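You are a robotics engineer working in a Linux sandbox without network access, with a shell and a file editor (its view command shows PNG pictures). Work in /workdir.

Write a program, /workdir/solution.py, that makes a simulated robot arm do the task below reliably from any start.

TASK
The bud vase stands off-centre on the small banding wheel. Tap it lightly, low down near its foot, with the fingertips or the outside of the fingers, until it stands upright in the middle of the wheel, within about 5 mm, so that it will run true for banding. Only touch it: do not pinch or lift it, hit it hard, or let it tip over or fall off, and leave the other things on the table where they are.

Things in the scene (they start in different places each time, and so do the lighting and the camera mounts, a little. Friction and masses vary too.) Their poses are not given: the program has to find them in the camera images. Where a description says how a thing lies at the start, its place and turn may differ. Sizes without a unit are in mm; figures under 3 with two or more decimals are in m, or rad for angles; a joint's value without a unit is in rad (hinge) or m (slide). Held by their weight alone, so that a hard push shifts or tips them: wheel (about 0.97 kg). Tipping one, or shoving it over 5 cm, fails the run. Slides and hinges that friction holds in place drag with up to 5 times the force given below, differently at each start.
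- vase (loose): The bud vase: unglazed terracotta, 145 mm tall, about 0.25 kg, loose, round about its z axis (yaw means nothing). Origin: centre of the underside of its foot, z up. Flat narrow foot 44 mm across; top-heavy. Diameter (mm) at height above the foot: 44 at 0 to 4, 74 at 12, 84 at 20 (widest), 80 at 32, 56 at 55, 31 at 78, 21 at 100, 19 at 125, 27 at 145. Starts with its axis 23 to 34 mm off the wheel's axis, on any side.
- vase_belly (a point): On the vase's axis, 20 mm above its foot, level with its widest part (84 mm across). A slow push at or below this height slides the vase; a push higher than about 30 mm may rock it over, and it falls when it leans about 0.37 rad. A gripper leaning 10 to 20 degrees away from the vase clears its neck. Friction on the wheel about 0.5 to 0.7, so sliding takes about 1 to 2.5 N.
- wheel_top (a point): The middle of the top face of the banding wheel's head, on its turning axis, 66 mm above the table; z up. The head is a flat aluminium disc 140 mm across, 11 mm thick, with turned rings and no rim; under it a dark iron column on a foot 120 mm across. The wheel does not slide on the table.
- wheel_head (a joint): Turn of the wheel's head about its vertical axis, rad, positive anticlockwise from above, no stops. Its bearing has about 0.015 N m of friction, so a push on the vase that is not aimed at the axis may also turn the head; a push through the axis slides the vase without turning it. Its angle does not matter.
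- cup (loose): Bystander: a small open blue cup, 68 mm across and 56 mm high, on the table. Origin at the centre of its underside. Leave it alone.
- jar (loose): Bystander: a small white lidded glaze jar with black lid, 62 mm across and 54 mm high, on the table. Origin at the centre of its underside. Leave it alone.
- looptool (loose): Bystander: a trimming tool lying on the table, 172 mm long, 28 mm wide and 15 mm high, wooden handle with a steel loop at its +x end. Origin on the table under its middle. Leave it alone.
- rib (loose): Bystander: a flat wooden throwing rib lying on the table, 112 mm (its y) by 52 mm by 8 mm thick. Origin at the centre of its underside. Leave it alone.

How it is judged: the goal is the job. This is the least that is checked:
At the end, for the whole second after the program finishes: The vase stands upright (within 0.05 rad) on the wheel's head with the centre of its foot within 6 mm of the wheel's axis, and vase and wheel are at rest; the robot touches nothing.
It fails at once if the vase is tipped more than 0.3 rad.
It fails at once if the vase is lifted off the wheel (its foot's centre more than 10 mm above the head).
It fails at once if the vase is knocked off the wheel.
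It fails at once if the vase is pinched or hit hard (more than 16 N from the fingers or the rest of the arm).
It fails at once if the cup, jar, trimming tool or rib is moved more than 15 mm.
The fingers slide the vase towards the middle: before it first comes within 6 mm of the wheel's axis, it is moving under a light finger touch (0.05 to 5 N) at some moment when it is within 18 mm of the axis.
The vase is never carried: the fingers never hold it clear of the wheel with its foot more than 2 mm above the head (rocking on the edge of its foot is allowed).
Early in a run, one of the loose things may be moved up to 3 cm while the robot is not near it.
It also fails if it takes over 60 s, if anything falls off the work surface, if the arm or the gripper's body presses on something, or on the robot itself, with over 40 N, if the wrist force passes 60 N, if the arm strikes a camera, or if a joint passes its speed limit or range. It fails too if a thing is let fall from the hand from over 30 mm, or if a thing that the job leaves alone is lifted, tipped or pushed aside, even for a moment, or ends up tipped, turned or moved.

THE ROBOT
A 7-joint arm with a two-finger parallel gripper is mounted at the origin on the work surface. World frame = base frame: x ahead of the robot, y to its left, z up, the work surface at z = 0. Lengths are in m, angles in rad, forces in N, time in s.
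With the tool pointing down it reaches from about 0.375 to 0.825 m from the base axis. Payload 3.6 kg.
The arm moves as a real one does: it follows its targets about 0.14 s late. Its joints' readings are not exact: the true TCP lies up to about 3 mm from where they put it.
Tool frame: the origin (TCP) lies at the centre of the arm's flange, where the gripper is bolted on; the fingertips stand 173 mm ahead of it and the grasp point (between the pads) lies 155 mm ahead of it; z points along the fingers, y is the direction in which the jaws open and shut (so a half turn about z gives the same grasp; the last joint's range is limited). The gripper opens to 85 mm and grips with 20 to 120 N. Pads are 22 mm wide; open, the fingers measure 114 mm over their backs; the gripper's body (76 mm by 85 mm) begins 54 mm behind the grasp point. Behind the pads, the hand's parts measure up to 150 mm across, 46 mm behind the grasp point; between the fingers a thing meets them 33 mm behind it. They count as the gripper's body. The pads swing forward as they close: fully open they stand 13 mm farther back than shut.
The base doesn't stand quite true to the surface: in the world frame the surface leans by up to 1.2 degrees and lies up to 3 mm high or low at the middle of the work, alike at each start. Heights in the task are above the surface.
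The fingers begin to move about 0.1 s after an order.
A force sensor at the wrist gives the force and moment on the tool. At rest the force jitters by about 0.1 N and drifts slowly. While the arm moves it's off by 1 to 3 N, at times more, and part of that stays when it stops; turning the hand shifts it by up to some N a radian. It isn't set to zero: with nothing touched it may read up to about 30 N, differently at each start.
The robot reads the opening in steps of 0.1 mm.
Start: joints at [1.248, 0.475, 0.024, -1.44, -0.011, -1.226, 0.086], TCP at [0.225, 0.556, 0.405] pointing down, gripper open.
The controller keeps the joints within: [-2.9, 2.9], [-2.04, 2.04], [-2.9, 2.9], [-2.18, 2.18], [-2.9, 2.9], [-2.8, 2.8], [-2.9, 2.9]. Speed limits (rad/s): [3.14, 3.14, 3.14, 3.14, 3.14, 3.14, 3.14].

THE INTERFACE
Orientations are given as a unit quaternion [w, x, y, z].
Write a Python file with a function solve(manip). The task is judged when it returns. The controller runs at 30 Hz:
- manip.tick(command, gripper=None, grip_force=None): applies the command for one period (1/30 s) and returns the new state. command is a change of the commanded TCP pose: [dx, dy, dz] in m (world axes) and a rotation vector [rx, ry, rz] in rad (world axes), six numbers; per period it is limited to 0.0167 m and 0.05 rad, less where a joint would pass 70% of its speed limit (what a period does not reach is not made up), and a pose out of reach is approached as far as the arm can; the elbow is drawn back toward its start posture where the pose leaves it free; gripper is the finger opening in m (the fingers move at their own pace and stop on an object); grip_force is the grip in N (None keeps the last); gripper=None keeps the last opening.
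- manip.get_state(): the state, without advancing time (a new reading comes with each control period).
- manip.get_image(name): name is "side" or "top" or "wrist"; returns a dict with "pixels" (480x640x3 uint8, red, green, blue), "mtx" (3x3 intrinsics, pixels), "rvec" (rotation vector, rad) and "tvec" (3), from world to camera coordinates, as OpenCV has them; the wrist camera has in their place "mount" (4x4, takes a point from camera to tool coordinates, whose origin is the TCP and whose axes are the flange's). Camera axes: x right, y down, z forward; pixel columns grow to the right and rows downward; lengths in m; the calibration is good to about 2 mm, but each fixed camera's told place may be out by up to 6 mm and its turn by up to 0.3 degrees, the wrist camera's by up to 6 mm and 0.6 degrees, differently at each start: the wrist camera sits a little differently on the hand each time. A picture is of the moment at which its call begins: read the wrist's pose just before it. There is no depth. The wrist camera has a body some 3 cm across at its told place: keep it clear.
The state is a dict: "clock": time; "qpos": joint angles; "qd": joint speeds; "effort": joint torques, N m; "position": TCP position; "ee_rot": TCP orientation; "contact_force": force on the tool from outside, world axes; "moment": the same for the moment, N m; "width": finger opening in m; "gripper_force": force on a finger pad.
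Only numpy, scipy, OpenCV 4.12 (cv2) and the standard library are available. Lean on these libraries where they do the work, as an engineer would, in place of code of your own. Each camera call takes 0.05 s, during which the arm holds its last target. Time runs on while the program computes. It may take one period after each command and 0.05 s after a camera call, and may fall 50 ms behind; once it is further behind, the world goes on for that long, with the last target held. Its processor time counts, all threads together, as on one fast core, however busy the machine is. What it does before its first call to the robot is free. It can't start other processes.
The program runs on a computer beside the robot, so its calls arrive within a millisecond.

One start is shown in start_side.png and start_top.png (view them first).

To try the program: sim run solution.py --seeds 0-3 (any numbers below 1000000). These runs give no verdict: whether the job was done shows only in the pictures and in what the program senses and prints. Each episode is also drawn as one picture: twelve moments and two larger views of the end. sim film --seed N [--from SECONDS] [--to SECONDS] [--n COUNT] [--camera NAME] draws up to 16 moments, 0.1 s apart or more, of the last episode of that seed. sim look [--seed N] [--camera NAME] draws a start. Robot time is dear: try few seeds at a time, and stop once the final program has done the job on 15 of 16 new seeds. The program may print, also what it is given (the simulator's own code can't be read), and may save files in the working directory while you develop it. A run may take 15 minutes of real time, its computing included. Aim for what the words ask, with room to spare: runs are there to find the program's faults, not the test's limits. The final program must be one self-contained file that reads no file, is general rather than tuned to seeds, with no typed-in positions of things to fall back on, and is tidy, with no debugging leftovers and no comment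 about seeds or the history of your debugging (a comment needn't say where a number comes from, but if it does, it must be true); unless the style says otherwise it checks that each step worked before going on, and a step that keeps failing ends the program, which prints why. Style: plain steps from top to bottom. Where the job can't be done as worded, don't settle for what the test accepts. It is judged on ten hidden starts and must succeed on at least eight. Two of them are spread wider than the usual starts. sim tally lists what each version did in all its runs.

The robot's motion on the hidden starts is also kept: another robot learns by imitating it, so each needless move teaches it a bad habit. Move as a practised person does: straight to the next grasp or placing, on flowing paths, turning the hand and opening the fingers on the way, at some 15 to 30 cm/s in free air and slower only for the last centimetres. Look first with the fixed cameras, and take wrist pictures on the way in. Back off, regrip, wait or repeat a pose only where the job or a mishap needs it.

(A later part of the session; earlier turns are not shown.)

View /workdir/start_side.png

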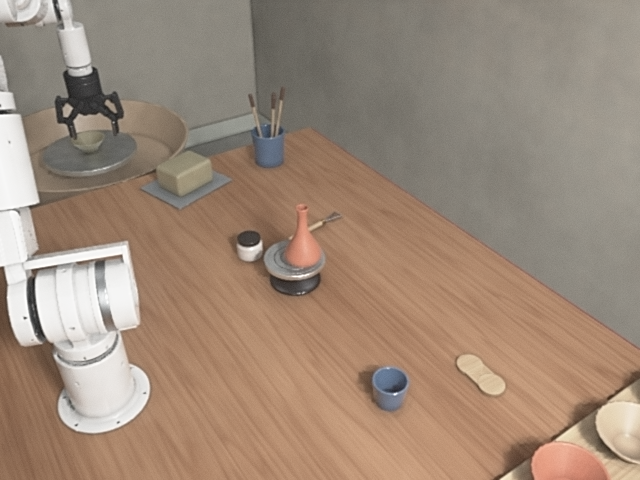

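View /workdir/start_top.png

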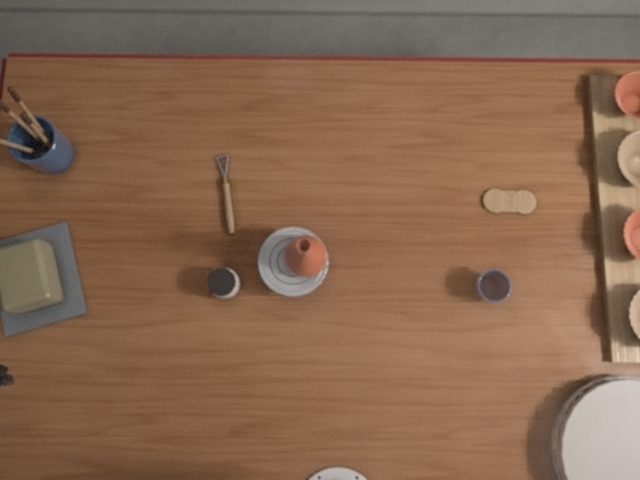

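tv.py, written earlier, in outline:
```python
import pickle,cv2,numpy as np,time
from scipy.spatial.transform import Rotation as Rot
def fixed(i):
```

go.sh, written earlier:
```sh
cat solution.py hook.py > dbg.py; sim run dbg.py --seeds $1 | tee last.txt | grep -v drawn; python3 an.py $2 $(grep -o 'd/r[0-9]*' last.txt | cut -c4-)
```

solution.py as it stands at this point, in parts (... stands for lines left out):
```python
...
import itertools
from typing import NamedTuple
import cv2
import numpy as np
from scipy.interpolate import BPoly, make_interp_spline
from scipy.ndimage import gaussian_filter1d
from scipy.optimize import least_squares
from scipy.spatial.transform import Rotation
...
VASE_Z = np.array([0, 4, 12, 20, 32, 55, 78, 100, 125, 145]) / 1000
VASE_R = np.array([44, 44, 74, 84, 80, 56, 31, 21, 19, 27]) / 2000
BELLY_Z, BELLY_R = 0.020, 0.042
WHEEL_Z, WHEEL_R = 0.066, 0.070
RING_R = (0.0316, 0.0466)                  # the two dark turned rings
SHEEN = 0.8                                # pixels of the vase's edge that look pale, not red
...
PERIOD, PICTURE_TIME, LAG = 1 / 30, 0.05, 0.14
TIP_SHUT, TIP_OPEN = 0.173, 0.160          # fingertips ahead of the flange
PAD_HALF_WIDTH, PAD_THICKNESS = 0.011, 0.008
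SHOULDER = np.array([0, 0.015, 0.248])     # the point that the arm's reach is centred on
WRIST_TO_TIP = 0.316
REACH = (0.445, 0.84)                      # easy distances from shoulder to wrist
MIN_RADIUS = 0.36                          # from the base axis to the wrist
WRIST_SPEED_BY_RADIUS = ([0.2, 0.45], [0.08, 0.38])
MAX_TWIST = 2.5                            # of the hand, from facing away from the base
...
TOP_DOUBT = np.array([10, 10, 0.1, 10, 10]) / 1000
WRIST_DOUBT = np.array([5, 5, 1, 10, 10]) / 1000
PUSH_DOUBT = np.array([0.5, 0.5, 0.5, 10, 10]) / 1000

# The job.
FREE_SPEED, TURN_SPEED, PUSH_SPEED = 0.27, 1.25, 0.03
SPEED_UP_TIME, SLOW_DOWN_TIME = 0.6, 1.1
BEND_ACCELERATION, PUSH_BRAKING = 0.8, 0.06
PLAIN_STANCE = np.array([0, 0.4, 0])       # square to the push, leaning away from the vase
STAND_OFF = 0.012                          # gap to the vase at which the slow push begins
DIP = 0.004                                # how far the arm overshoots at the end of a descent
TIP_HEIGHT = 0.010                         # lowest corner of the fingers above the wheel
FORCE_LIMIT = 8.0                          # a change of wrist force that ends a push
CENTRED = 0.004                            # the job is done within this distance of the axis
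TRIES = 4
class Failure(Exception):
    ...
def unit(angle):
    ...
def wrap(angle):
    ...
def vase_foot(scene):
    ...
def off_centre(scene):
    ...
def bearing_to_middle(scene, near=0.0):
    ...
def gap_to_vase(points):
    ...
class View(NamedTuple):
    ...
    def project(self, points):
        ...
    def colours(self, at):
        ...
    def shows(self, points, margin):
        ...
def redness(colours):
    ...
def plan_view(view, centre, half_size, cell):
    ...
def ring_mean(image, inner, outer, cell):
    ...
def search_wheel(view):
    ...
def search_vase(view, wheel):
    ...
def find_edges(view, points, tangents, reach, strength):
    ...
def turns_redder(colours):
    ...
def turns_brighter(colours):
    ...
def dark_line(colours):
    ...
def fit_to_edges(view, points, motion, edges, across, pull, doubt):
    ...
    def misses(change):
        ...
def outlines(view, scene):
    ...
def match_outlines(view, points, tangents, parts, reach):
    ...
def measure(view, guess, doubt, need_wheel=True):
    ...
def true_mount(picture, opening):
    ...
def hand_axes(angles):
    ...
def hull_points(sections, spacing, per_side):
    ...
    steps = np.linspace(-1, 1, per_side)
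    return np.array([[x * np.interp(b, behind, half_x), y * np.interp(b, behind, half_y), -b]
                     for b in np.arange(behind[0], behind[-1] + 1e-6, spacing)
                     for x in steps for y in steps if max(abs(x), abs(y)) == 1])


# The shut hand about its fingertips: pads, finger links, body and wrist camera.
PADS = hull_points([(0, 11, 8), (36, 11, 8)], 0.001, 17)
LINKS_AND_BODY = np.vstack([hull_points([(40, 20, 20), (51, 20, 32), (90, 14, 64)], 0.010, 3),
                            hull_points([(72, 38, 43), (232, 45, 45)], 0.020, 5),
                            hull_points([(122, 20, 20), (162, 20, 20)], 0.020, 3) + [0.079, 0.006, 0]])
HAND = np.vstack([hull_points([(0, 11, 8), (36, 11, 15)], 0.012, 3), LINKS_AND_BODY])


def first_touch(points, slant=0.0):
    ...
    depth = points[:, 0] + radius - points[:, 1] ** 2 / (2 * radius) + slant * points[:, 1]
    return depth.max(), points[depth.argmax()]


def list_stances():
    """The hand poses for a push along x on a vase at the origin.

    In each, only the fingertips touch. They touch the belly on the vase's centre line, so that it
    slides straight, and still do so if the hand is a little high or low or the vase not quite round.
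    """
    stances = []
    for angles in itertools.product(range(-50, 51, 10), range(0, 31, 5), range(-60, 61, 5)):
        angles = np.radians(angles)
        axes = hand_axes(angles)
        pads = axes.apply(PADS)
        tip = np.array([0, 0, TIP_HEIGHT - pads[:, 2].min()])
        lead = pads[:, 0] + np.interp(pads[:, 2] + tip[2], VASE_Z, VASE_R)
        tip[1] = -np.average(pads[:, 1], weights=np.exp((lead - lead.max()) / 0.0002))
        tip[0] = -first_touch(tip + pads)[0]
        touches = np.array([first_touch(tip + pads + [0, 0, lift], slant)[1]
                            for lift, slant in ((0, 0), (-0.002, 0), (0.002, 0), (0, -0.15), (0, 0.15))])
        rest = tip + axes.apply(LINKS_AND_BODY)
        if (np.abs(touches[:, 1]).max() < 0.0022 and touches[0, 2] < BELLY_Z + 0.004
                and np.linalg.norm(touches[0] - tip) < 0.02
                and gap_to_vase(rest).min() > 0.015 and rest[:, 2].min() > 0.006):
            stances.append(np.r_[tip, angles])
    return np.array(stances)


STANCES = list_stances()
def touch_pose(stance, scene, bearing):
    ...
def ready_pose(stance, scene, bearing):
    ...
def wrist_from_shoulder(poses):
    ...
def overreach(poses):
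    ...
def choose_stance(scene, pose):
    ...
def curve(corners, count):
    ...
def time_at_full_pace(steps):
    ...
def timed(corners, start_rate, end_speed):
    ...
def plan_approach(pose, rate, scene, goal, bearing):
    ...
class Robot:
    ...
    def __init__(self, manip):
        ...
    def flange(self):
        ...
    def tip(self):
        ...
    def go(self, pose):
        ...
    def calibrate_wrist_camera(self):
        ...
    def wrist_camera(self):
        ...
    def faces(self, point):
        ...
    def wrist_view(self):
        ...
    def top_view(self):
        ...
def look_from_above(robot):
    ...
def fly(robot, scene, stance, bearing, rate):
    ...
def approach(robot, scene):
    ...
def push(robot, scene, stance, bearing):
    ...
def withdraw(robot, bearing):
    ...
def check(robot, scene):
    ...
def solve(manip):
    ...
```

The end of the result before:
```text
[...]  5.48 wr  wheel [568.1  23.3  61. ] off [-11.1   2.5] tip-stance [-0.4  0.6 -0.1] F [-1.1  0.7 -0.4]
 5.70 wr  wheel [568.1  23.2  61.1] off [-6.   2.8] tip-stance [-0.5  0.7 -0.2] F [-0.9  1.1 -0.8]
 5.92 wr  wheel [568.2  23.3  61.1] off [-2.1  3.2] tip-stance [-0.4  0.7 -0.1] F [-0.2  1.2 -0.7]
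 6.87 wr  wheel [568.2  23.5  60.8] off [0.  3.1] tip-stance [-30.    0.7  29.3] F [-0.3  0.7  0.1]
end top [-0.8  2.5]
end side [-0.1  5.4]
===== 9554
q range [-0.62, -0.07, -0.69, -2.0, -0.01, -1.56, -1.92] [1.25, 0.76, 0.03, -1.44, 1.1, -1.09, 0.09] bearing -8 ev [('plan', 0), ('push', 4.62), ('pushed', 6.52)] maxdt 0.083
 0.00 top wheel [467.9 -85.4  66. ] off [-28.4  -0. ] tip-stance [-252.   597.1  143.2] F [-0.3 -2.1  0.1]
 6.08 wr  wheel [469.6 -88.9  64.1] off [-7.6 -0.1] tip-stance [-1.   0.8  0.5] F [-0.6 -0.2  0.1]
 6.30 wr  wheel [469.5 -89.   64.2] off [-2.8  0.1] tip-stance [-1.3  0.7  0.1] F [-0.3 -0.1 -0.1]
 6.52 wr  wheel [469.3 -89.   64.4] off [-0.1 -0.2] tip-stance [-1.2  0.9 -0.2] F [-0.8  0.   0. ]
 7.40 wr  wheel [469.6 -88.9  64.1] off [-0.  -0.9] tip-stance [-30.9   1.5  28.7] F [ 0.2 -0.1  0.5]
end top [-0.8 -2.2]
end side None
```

```bash
cd /workdir; cat > fg.py <<'E'
from tv import *
out=[]
for n in ('5442','9496','1885','1176'):
    L=pickle.load(open(f'd/r{n}.pkl','rb'));T=np.array([s['clock'] for s,_ in L['ticks']])
    t0=[e for e in L['ev'] if e[0]=='push'][0];t1=[e for e in L['ev'] if e[0]=='pushed'][0][1]
    W=[x for x in L['fits'] if t0[1]+.3<x[0]<=t1];row=[]
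    for t,v,g,f in (W[0],W[3],W[-1]):
        v=S.View(*v);s=L['ticks'][np.searchsorted(T,t)][0];R=Rot.from_quat(np.roll(s['ee_rot'],-1))
        im=overlay(v,f,2)
        P=s['position']+R.apply([[.011,y,z] for y in (-.0085,0,.0085) for z in (.173,.155,.137)])
        for u in v.project(P): cv2.circle(im,tuple(((u+.5)*2).astype(int)),2,(0,255,255),-1)
        for u in v.project(S.vase_foot(f)+[0,0,.02]-np.outer(np.linspace(0,.042,8),S.unit(t0[3]))): cv2.circle(im,tuple(((u+.5)*2).astype(int)),2,(255,0,255),-1)
        row.append(im[260:740,300:940])
    out.append(np.hstack(row))
cv2.imwrite('pics/w.png',np.vstack(out))
E
python3 fg.py
```

View /workdir/pics/w.png

```text
import 0.7288448810577393 473
```

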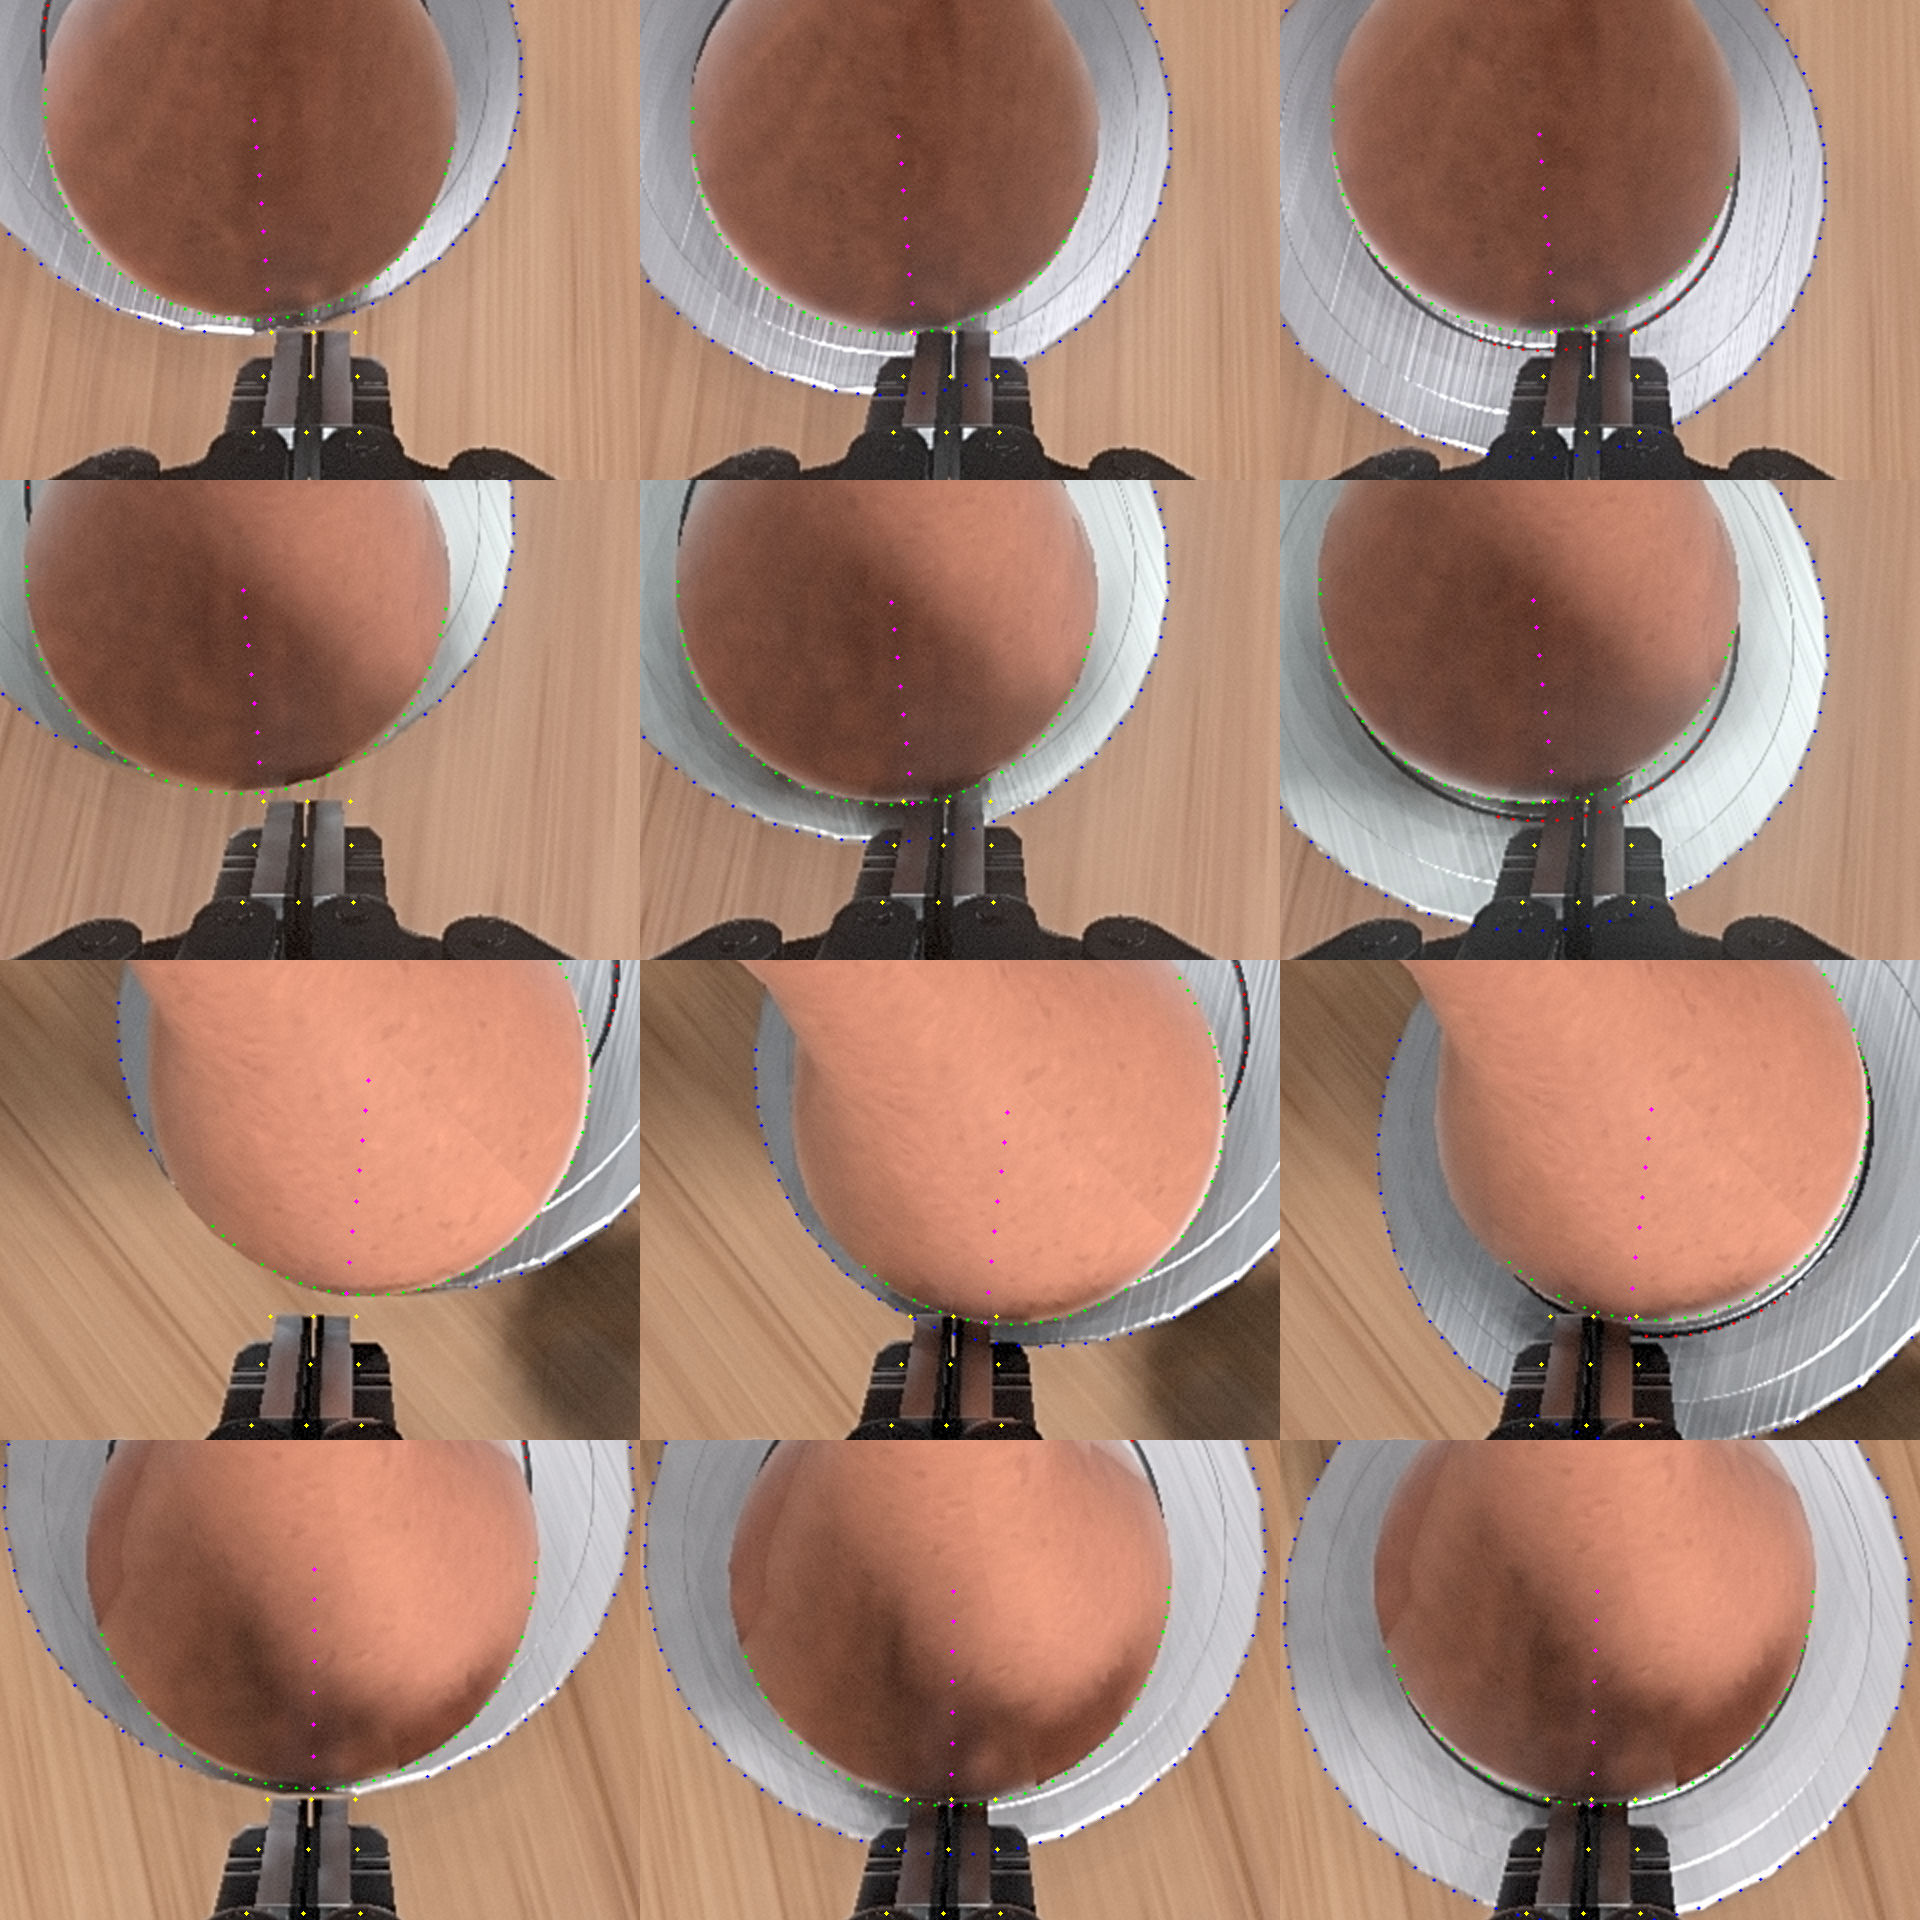

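```bash
cd /workdir; python3 - <<'E'
s=open('solution.py').read()
def rep(a,b):
    global s
    assert s.count(a)==1,a
    s=s.replace(a,b)
rep("""    In each, only the fingertips touch. They touch the belly on the vase's centre line, so that it
    slides straight, and still do so if the hand is a little high or low or the vase not quite round.
""","""    In each, the hand is turned so that one corner of the fingertips leads, and nothing else touches.
    The corner meets the belly on the vase's centre line, so that the vase slides straight, and still
    does so if the hand is a little high or low or the vase is not quite round.
""")
rep("""    for angles in itertools.product(range(-50, 51, 10), range(0, 31, 5), range(-60, 61, 5)):
""","""    turns = (-50, -40, -30, -20, -12, 12, 20, 30, 40, 50)
    for angles in itertools.product(turns, range(0, 31, 5), range(-60, 61, 5)):
""")
rep("""for lift, slant in ((0, 0), (-0.002, 0), (0.002, 0), (0, -0.15), (0, 0.15))])""","""for lift, slant in itertools.product((0, -0.002, 0.002), (0, -0.15, 0.15))])""")
rep("PADS = hull_points([(0, 11, 8), (36, 11, 8)], 0.001, 17)","PADS = hull_points([(0, 11, 7.5), (36, 11, 7.5)], 0.001, 17)")
rep("# square to the push, leaning away from the vase","# facing along the push, leaning away from the vase")
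open('solution.py','w').write(s)
E
python3 -c "
import solution as S,numpy as np
print(len(S.STANCES));A=np.degrees(S.STANCES[:,3:]).round()
for p in (-30,-20,-12):
  for l in range(0,31,5): print(p,l,A[(A[:,0]==p)&(A[:,1]==l),2].astype(int).tolist())"; OMP_NUM_THREADS=1 python3 tp.py | cut -c1-150 | head -48;  OMP_NUM_THREADS=1 python3 tr.py | grep -v "'retry', 'BAD',"; bash go.sh 203,206 q | cut -c1-200
```

```text
421
-30 0 [35, 40, 45, 50, 55, 60]
-30 5 [30, 35, 40, 45, 50]
-30 10 [20, 25, 30, 35, 40]
-30 15 [10, 15, 20, 25, 30]
-30 20 [5, 10, 15, 20, 25]
-30 25 [-10, -5, 0, 5, 10, 15, 20, 55]
-30 30 [-25, -20, -15, -10, -5, 0, 5, 10, 50, 55]
-20 0 [40, 45, 50, 55, 60]
-20 5 [30, 35, 40]
-20 10 [20, 25, 30, 35]
-20 15 [10, 15, 20, 25, 30, 55]
-20 20 [5, 10, 15, 20, 25, 55]
-20 25 [-25, -20, -15, -10, -5, 0, 5, 10, 15, 20, 50, 55]
-20 30 [-35, -30, -25, -20, -15, -10, -5, 0, 5, 10, 40, 45, 50, 55]
-12 0 [45, 50, 55, 60]
-12 5 [45, 55]
-12 10 [20, 50, 55]
-12 15 [15, 45, 50, 55]
-12 20 [-25, -20, -15, 10, 55]
-12 25 [-35, -30, -25, -20, -15, -10, -5, 0, 5, 10, 50, 55]
-12 30 [-45, -40, -35, -30, -25, -20, -15, -10, -5, 0, 5, 10, 30, 35, 40, 45, 50, 55]
0.40  0.00    0 st [-30.  15.  30.] head  150 T 3.2 L 0.66/0.64 zmax 0.23 q4 -1.75 -1.44 q5 0.29 q6 -1.47 -1.10 q7 2.30 qd 0.41 err 0.0 ms 13
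0.40  0.00   30 st [ 12.  20. -10.] head -138 T 4.0 L 0.61/0.59 zmax 0.23 q4 -1.65 -1.41 q5 0.51 q6 -1.42 -1.07 q7 2.22 qd 0.29 err 0.0 ms 11
0.40  0.00   60 st [12. 25.  0.] head -108 T 3.6 L 0.55/0.55 zmax 0.23 q4 -1.81 -1.44 q5 0.35 q6 -1.23 -0.94 q7 2.05 qd 0.36 err 0.0 ms 10
0.40  0.00   90 st [12. 25.  0.] head  -78 T 3.2 L 0.52/0.52 zmax 0.23 q4 -2.00 -1.44 q5 0.27 q6 -1.23 -0.70 q7 1.80 qd 0.34 err 0.0 ms 10
0.40  0.00  120 st [ 12.  10. -20.] head  -48 T 2.9 L 0.51/0.51 zmax 0.23 q4 -1.97 -1.44 q5 0.14 q6 -1.23 -0.91 q7 1.30 qd 0.30 err 0.0 ms 11
0.40  0.00  150 st [-12.  30. -40.] head  -42 T 3.1 L 0.54/0.54 zmax 0.23 q4 -2.00 -1.44 q5 0.25 q6 -1.23 -1.01 q7 1.59 qd 0.41 err 0.0 ms 14
0.40  0.00  180 st [-12.   0.  60.] head  -12 T 4.3 L 0.70/0.58 zmax 0.29 q4 -2.14 -1.44 q5 1.07 q6 -1.60 -1.22 q7 1.50 qd 0.26 err 0.0 ms 11
0.40  0.00  210 st [12. 25. 35.] head   42 T 3.9 L 0.71/0.63 zmax 0.26 q4 -2.00 -1.44 q5 0.73 q6 -1.46 -1.08 q7 1.99 qd 0.29 err 0.0 ms 11
0.40  0.00  240 st [12. 25. 10.] head   72 T 4.1 L 0.84/0.67 zmax 0.31 q4 -2.00 -1.44 q5 0.66 q6 -1.40 -1.02 q7 2.28 qd 0.36 err 0.0 ms 12
0.40  0.00  270 st [-12.  25.   0.] head   78 T 4.0 L 0.86/0.69 zmax 0.31 q4 -2.01 -1.44 q5 0.71 q6 -1.27 -0.91 q7 2.36 qd 0.36 err 0.0 ms 13
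0.40  0.00  300 st [-12.  25.   0.] head  108 T 3.6 L 0.77/0.69 zmax 0.23 q4 -1.86 -1.44 q5 0.43 q6 -1.23 -1.02 q7 2.47 qd 0.38 err 0.0 ms 18
0.40  0.00  330 st [-12.  15.  15.] head  138 T 3.4 L 0.71/0.67 zmax 0.24 q4 -1.80 -1.44 q5 0.17 q6 -1.33 -1.12 q7 2.42 qd 0.39 err 0.0 ms 12
0.44 -0.12    0 st [-40.  10.  30.] head  140 T 3.6 L 0.78/0.76 zmax 0.23 q4 -1.78 -1.41 q5 0.33 q6 -1.45 -1.10 q7 2.33 qd 0.35 err 0.0 ms 11
0.44 -0.12   30 st [12. 25.  0.] head -138 T 4.2 L 0.73/0.72 zmax 0.23 q4 -1.77 -1.38 q5 0.40 q6 -1.30 -0.96 q7 2.12 qd 0.27 err 0.0 ms 11
0.44 -0.12   60 st [12. 25.  0.] head -108 T 3.8 L 0.68/0.67 zmax 0.23 q4 -1.92 -1.44 q5 0.32 q6 -1.23 -0.89 q7 1.85 qd 0.32 err 0.0 ms 12
0.44 -0.12   90 st [12. 25.  0.] head  -78 T 3.5 L 0.64/0.64 zmax 0.23 q4 -2.01 -1.44 q5 0.28 q6 -1.23 -0.58 q7 1.53 qd 0.25 err 0.0 ms 13
0.44 -0.12  120 st [ 12.  10. -20.] head  -48 T 3.3 L 0.64/0.63 zmax 0.23 q4 -2.01 -1.44 q5 0.11 q6 -1.23 -0.83 q7 1.05 qd 0.21 err 0.0 ms 10
0.44 -0.12  150 st [-12.  30. -45.] head  -42 T 3.4 L 0.66/0.66 zmax 0.23 q4 -2.03 -1.44 q5 0.30 q6 -1.23 -0.89 q7 1.46 qd 0.36 err 0.0 ms 11
0.44 -0.12  180 st [12. 30. 40.] head   12 T 4.8 L 0.82/0.70 zmax 0.30 q4 -2.00 -1.44 q5 0.97 q6 -1.57 -1.09 q7 2.00 qd 0.39 err 0.0 ms 11
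0.44 -0.12  210 st [12. 25. 15.] head   42 T 4.6 L 0.83/0.75 zmax 0.28 q4 -2.03 -1.44 q5 0.78 q6 -1.26 -1.08 q7 2.10 qd 0.39 err 0.0 ms 11
0.44 -0.12  240 st [12. 25.  0.] head   72 T 4.6 L 0.97/0.79 zmax 0.34 q4 -1.88 -1.43 q5 0.70 q6 -1.34 -1.00 q7 2.45 qd 0.39 err 0.0 ms 17
0.44 -0.12  270 st [-12.  25.   0.] head   78 T 4.4 L 0.97/0.82 zmax 0.31 q4 -1.83 -1.44 q5 0.61 q6 -1.39 -1.05 q7 2.39 qd 0.33 err 0.0 ms 13
0.44 -0.12  300 st [-12.  25.   0.] head  108 T 4.0 L 0.89/0.82 zmax 0.23 q4 -1.84 -1.41 q5 0.38 q6 -1.36 -1.03 q7 2.53 qd 0.35 err 0.0 ms 14
0.44 -0.12  330 st [-20.  20.  25.] head  130 T 3.8 L 0.82/0.80 zmax 0.23 q4 -1.85 -1.27 q5 0.21 q6 -1.57 -1.05 q7 2.44 qd 0.36 err 0.0 ms 11
0.44  0.12    0 st [-20.  20.  25.] head  160 T 3.0 L 0.58/0.55 zmax 0.23 q4 -1.66 -1.31 q5 0.27 q6 -1.59 -1.11 q7 2.33 qd 0.45 err 0.0 ms 10
0.44  0.12   30 st [ 20.  20. -20.] head -130 T 3.7 L 0.54/0.51 zmax 0.23 q4 -1.60 -1.13 q5 0.54 q6 -1.64 -1.10 q7 2.31 qd 0.28 err 0.0 ms 11
0.44  0.12   60 st [12. 25.  0.] head -108 T 3.5 L 0.47/0.47 zmax 0.23 q4 -1.64 -1.38 q5 0.33 q6 -1.30 -0.99 q7 2.20 qd 0.35 err 0.0 ms 11
0.44  0.12   90 st [12. 25.  0.] head  -78 T 3.1 L 0.44/0.43 zmax 0.23 q4 -1.75 -1.44 q5 0.26 q6 -1.23 -0.90 q7 1.89 qd 0.34 err 0.0 ms 11
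0.44  0.12  120 st [12. 25. -5.] head  -48 T 2.7 L 0.42/0.42 zmax 0.23 q4 -1.94 -1.44 q5 0.12 q6 -1.23 -0.68 q7 1.66 qd 0.37 err 0.0 ms 11
0.44  0.12  150 st [-12.  25. -15.] head  -42 T 2.8 L 0.45/0.44 zmax 0.23 q4 -2.00 -1.44 q5 0.14 q6 -1.23 -0.79 q7 1.60 qd 0.38 err 0.0 ms 10
0.44  0.12  180 st [-12.  30. -45.] head  -12 T 2.8 L 0.48/0.48 zmax 0.23 q4 -2.04 -1.44 q5 0.35 q6 -1.23 -0.92 q7 1.54 qd 0.47 err 0.0 ms 11
0.44  0.12  210 st [12. 30. 45.] head   42 T 3.4 L 0.61/0.52 zmax 0.26 q4 -1.95 -1.44 q5 0.86 q6 -1.48 -1.07 q7 1.91 qd 0.28 err 0.0 ms 11
0.44  0.12  240 st [12. 25. 15.] head   72 T 3.3 L 0.65/0.56 zmax 0.27 q4 -1.96 -1.44 q5 0.69 q6 -1.23 -1.02 q7 2.00 qd 0.34 err 0.0 ms 13
0.44  0.12  270 st [-12.  25.   0.] head   78 T 3.6 L 0.77/0.60 zmax 0.31 q4 -2.01 -1.44 q5 0.75 q6 -1.23 -0.79 q7 2.11 qd 0.34 err 0.0 ms 17
0.44  0.12  300 st [-12.  25.   0.] head  108 T 3.3 L 0.69/0.60 zmax 0.23 q4 -1.83 -1.44 q5 0.45 q6 -1.23 -0.99 q7 2.25 qd 0.37 err 0.0 ms 15
0.44  0.12  330 st [-12.  25.   0.] head  138 T 3.1 L 0.64/0.59 zmax 0.23 q4 -1.69 -1.44 q5 0.23 q6 -1.29 -1.00 q7 2.39 qd 0.41 err 0.0 ms 14
0.52  0.00    0 st [-30.  15.  30.] head  150 T 3.4 L 0.72/0.70 zmax 0.23 q4 -1.66 -1.08 q5 0.38 q6 -1.69 -1.12 q7 2.34 qd 0.38 err 0.0 ms 11
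0.52  0.00   30 st [ 12.  20. -10.] head -138 T 4.0 L 0.68/0.66 zmax 0.23 q4 -1.66 -1.02 q5 0.47 q6 -1.58 -1.05 q7 2.30 qd 0.24 err 0.0 ms 12
0.52  0.00   60 st [12. 25.  0.] head -108 T 3.7 L 0.61/0.61 zmax 0.23 q4 -1.71 -1.33 q5 0.29 q6 -1.24 -0.95 q7 2.00 qd 0.31 err 0.0 ms 11
0.52  0.00   90 st [12. 25.  0.] head  -78 T 3.3 L 0.58/0.57 zmax 0.23 q4 -1.89 -1.44 q5 0.24 q6 -1.23 -0.80 q7 1.67 qd 0.29 err 0.0 ms 11
0.52  0.00  120 st [12. 25. -5.] head  -48 T 3.0 L 0.56/0.55 zmax 0.23 q4 -1.97 -1.44 q5 0.13 q6 -1.23 -0.56 q7 1.39 qd 0.28 err 0.0 ms 10
0.52  0.00  150 st [-12.  25. -15.] head  -42 T 3.1 L 0.58/0.57 zmax 0.23 q4 -2.01 -1.44 q5 0.10 q6 -1.23 -0.65 q7 1.31 qd 0.26 err 0.0 ms 10
0.52  0.00  180 st [12. 30. 45.] head   12 T 3.9 L 0.69/0.60 zmax 0.27 q4 -1.97 -1.44 q5 1.12 q6 -1.37 -1.06 q7 1.82 qd 0.29 err 0.0 ms 10
0.52  0.00  210 st [12. 25. 15.] head   42 T 3.6 L 0.70/0.65 zmax 0.23 q4 -2.02 -1.44 q5 0.83 q6 -1.23 -0.94 q7 1.80 qd 0.32 err 0.0 ms 11
0.52  0.00  240 st [12. 25.  0.] head   72 T 3.6 L 0.74/0.70 zmax 0.23 q4 -2.01 -1.44 q5 0.72 q6 -1.23 -0.89 q7 2.16 qd 0.36 err 0.0 ms 10
0.52  0.00  270 st [-12.  25.   0.] head   78 T 4.1 L 0.88/0.73 zmax 0.31 q4 -1.83 -1.44 q5 0.67 q6 -1.30 -0.97 q7 2.17 qd 0.35 err 0.0 ms 17
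0.52  0.00  300 st [-12.  25.   0.] head  108 T 3.9 L 0.83/0.74 zmax 0.23 q4 -1.97 -1.38 q5 0.47 q6 -1.35 -0.97 q7 2.37 qd 0.39 err 0.0 ms 15
0.52  0.00  330 st [-12.  15.  15.] head  138 T 3.6 L 0.78/0.73 zmax 0.23 q4 -1.69 -1.16 q5 0.17 q6 -1.52 -1.10 q7 2.35 qd 0.35 err 0.0 ms 12
Counter({('plain', 'ok'): 300, ('moved', 'ok'): 296, ('retry', 'ok'): 269, ('retry', 'BAD'): 31, ('moved', 'BAD'): 4})
('moved', 'BAD', 448, [0.42, -0.14, 0.18, 1.29, 2.23, -1.99, -1.43, 14.14, 1.86, 0.78], [-12.0, 25.0, 0.0])
('moved', 'BAD', 613, [0.64, 0.11, 1.26, 1.39, 2.33, -1.86, -0.14, 13.84, 2.46, 2.45], [-30.0, 0.0, 35.0])
('moved', 'BAD', 688, [0.41, -0.01, 0.0, 0.82, 2.02, -2.07, -1.44, 13.93, 4.12, 1.44], [12.0, 25.0, 30.0])
('moved', 'BAD', 703, [0.54, 0.1, 0.0, 0.71, 1.2, -1.97, -1.44, 14.1, 1.96, 1.75], [12.0, 20.0, -10.0])
plain [[0.    0.    0.   ]
 [0.49  0.581 0.85 ]]
moved [[1.81  3.511 4.39 ]
 [0.85  1.921 2.61 ]]
retry [[2.205 3.841 4.91 ]
 [1.3   1.41  1.47 ]]
seed 203: ran (7.83 s)
  peaks (forces smoothed over 0.04 s; joint_speed as a share of its limit): {'wrist_N': 1.59, 'joint_speed': 0.38}
  printed:
    The vase stands 1.7 mm from the wheel's axis.
    d/r5442.pkl [('plan', 0, [-12.0, 25.0, 0.0]), ('push', 3.8, [-12.0, 25.0, 0.0])] t 6.4
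seed 206: ran (8.15 s)
  peaks (forces smoothed over 0.04 s; joint_speed as a share of its limit): {'wrist_N': 1.57, 'joint_speed': 0.39}
  printed:
    The vase stands 1.6 mm from the wheel's axis.
    d/r9496.pkl [('plan', 0, [-12.0, 25.0, 0.0]), ('push', 3.9, [-12.0, 25.0, 0.0])] t 6.7
2 run
import 0.9600081443786621 421
===== 5442
q range [-0.28, 0.15, -0.27, -2.04, -0.01, -1.23, -2.07] [1.25, 0.68, 0.09, -1.44, 0.53, -0.85, 0.09] bearing 99 ev [('plan', 0), ('push', 3.75), ('pushed', 5.55)] maxdt 0.083
 0.00 top wheel [559.6  50.6  66. ] off [-26.9   0. ] tip-stance [632.7 260.  149.4] F [0.1 0.9 1.8]
 5.00 wr  wheel [561.5  42.9  61.4] off [-12.1   1.1] tip-stance [ 0.6 -0.4  0.1] F [-0.2  0.8  0.9]
 5.22 wr  wheel [561.5  42.9  61.3] off [-7.9  1.2] tip-stance [ 0.6 -0.   0.2] F [-0.2  0.8  1.3]
 5.43 wr  wheel [561.5  42.8  61.3] off [-3.4  1.5] tip-stance [ 0.5 -0.   0.1] F [0.  0.6 1.6]
 6.38 wr  wheel [561.5  43.2  61.2] off [0.1 1.7] tip-stance [-28.8  -0.8  29.4] F [0.7 0.3 1.7]
end top [-0.5  1.3]
end side [-1.2  6.3]
===== 9496
q range [-0.32, 0.16, -0.25, -2.02, -0.01, -1.23, -2.13] [1.25, 0.73, 0.12, -1.44, 0.47, -0.88, 0.09] bearing 106 ev [('plan', 0), ('push', 3.85), ('pushed', 5.87)] maxdt 0.083
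 0.00 top wheel [566.7  25.2  66. ] off [-32.  -0.] tip-stance [689.8 195.1 149.4] F [-0.7  0.8 -0. ]
 5.32 wr  wheel [567.9  23.1  61.1] off [-12.6   1.5] tip-stance [0.3 0.7 0.1] F [-1.3  1.  -0.8]
 5.53 wr  wheel [568.   23.2  61.1] off [-8.1  1.6] tip-stance [0.1 1.1 0. ] F [-1.5  0.9 -0.4]
 5.75 wr  wheel [568.1  23.1  61.1] off [-2.9  1.5] tip-stance [0. 1. 0.] F [-1.2  1.2 -0.5]
 6.70 wr  wheel [568.   23.6  60.8] off [0.3 1.6] tip-stance [-30.5   0.6  29.1] F [-0.6  0.9  0.3]
end top [-0.3  0.8]
end side [-0.6  4. ]
```

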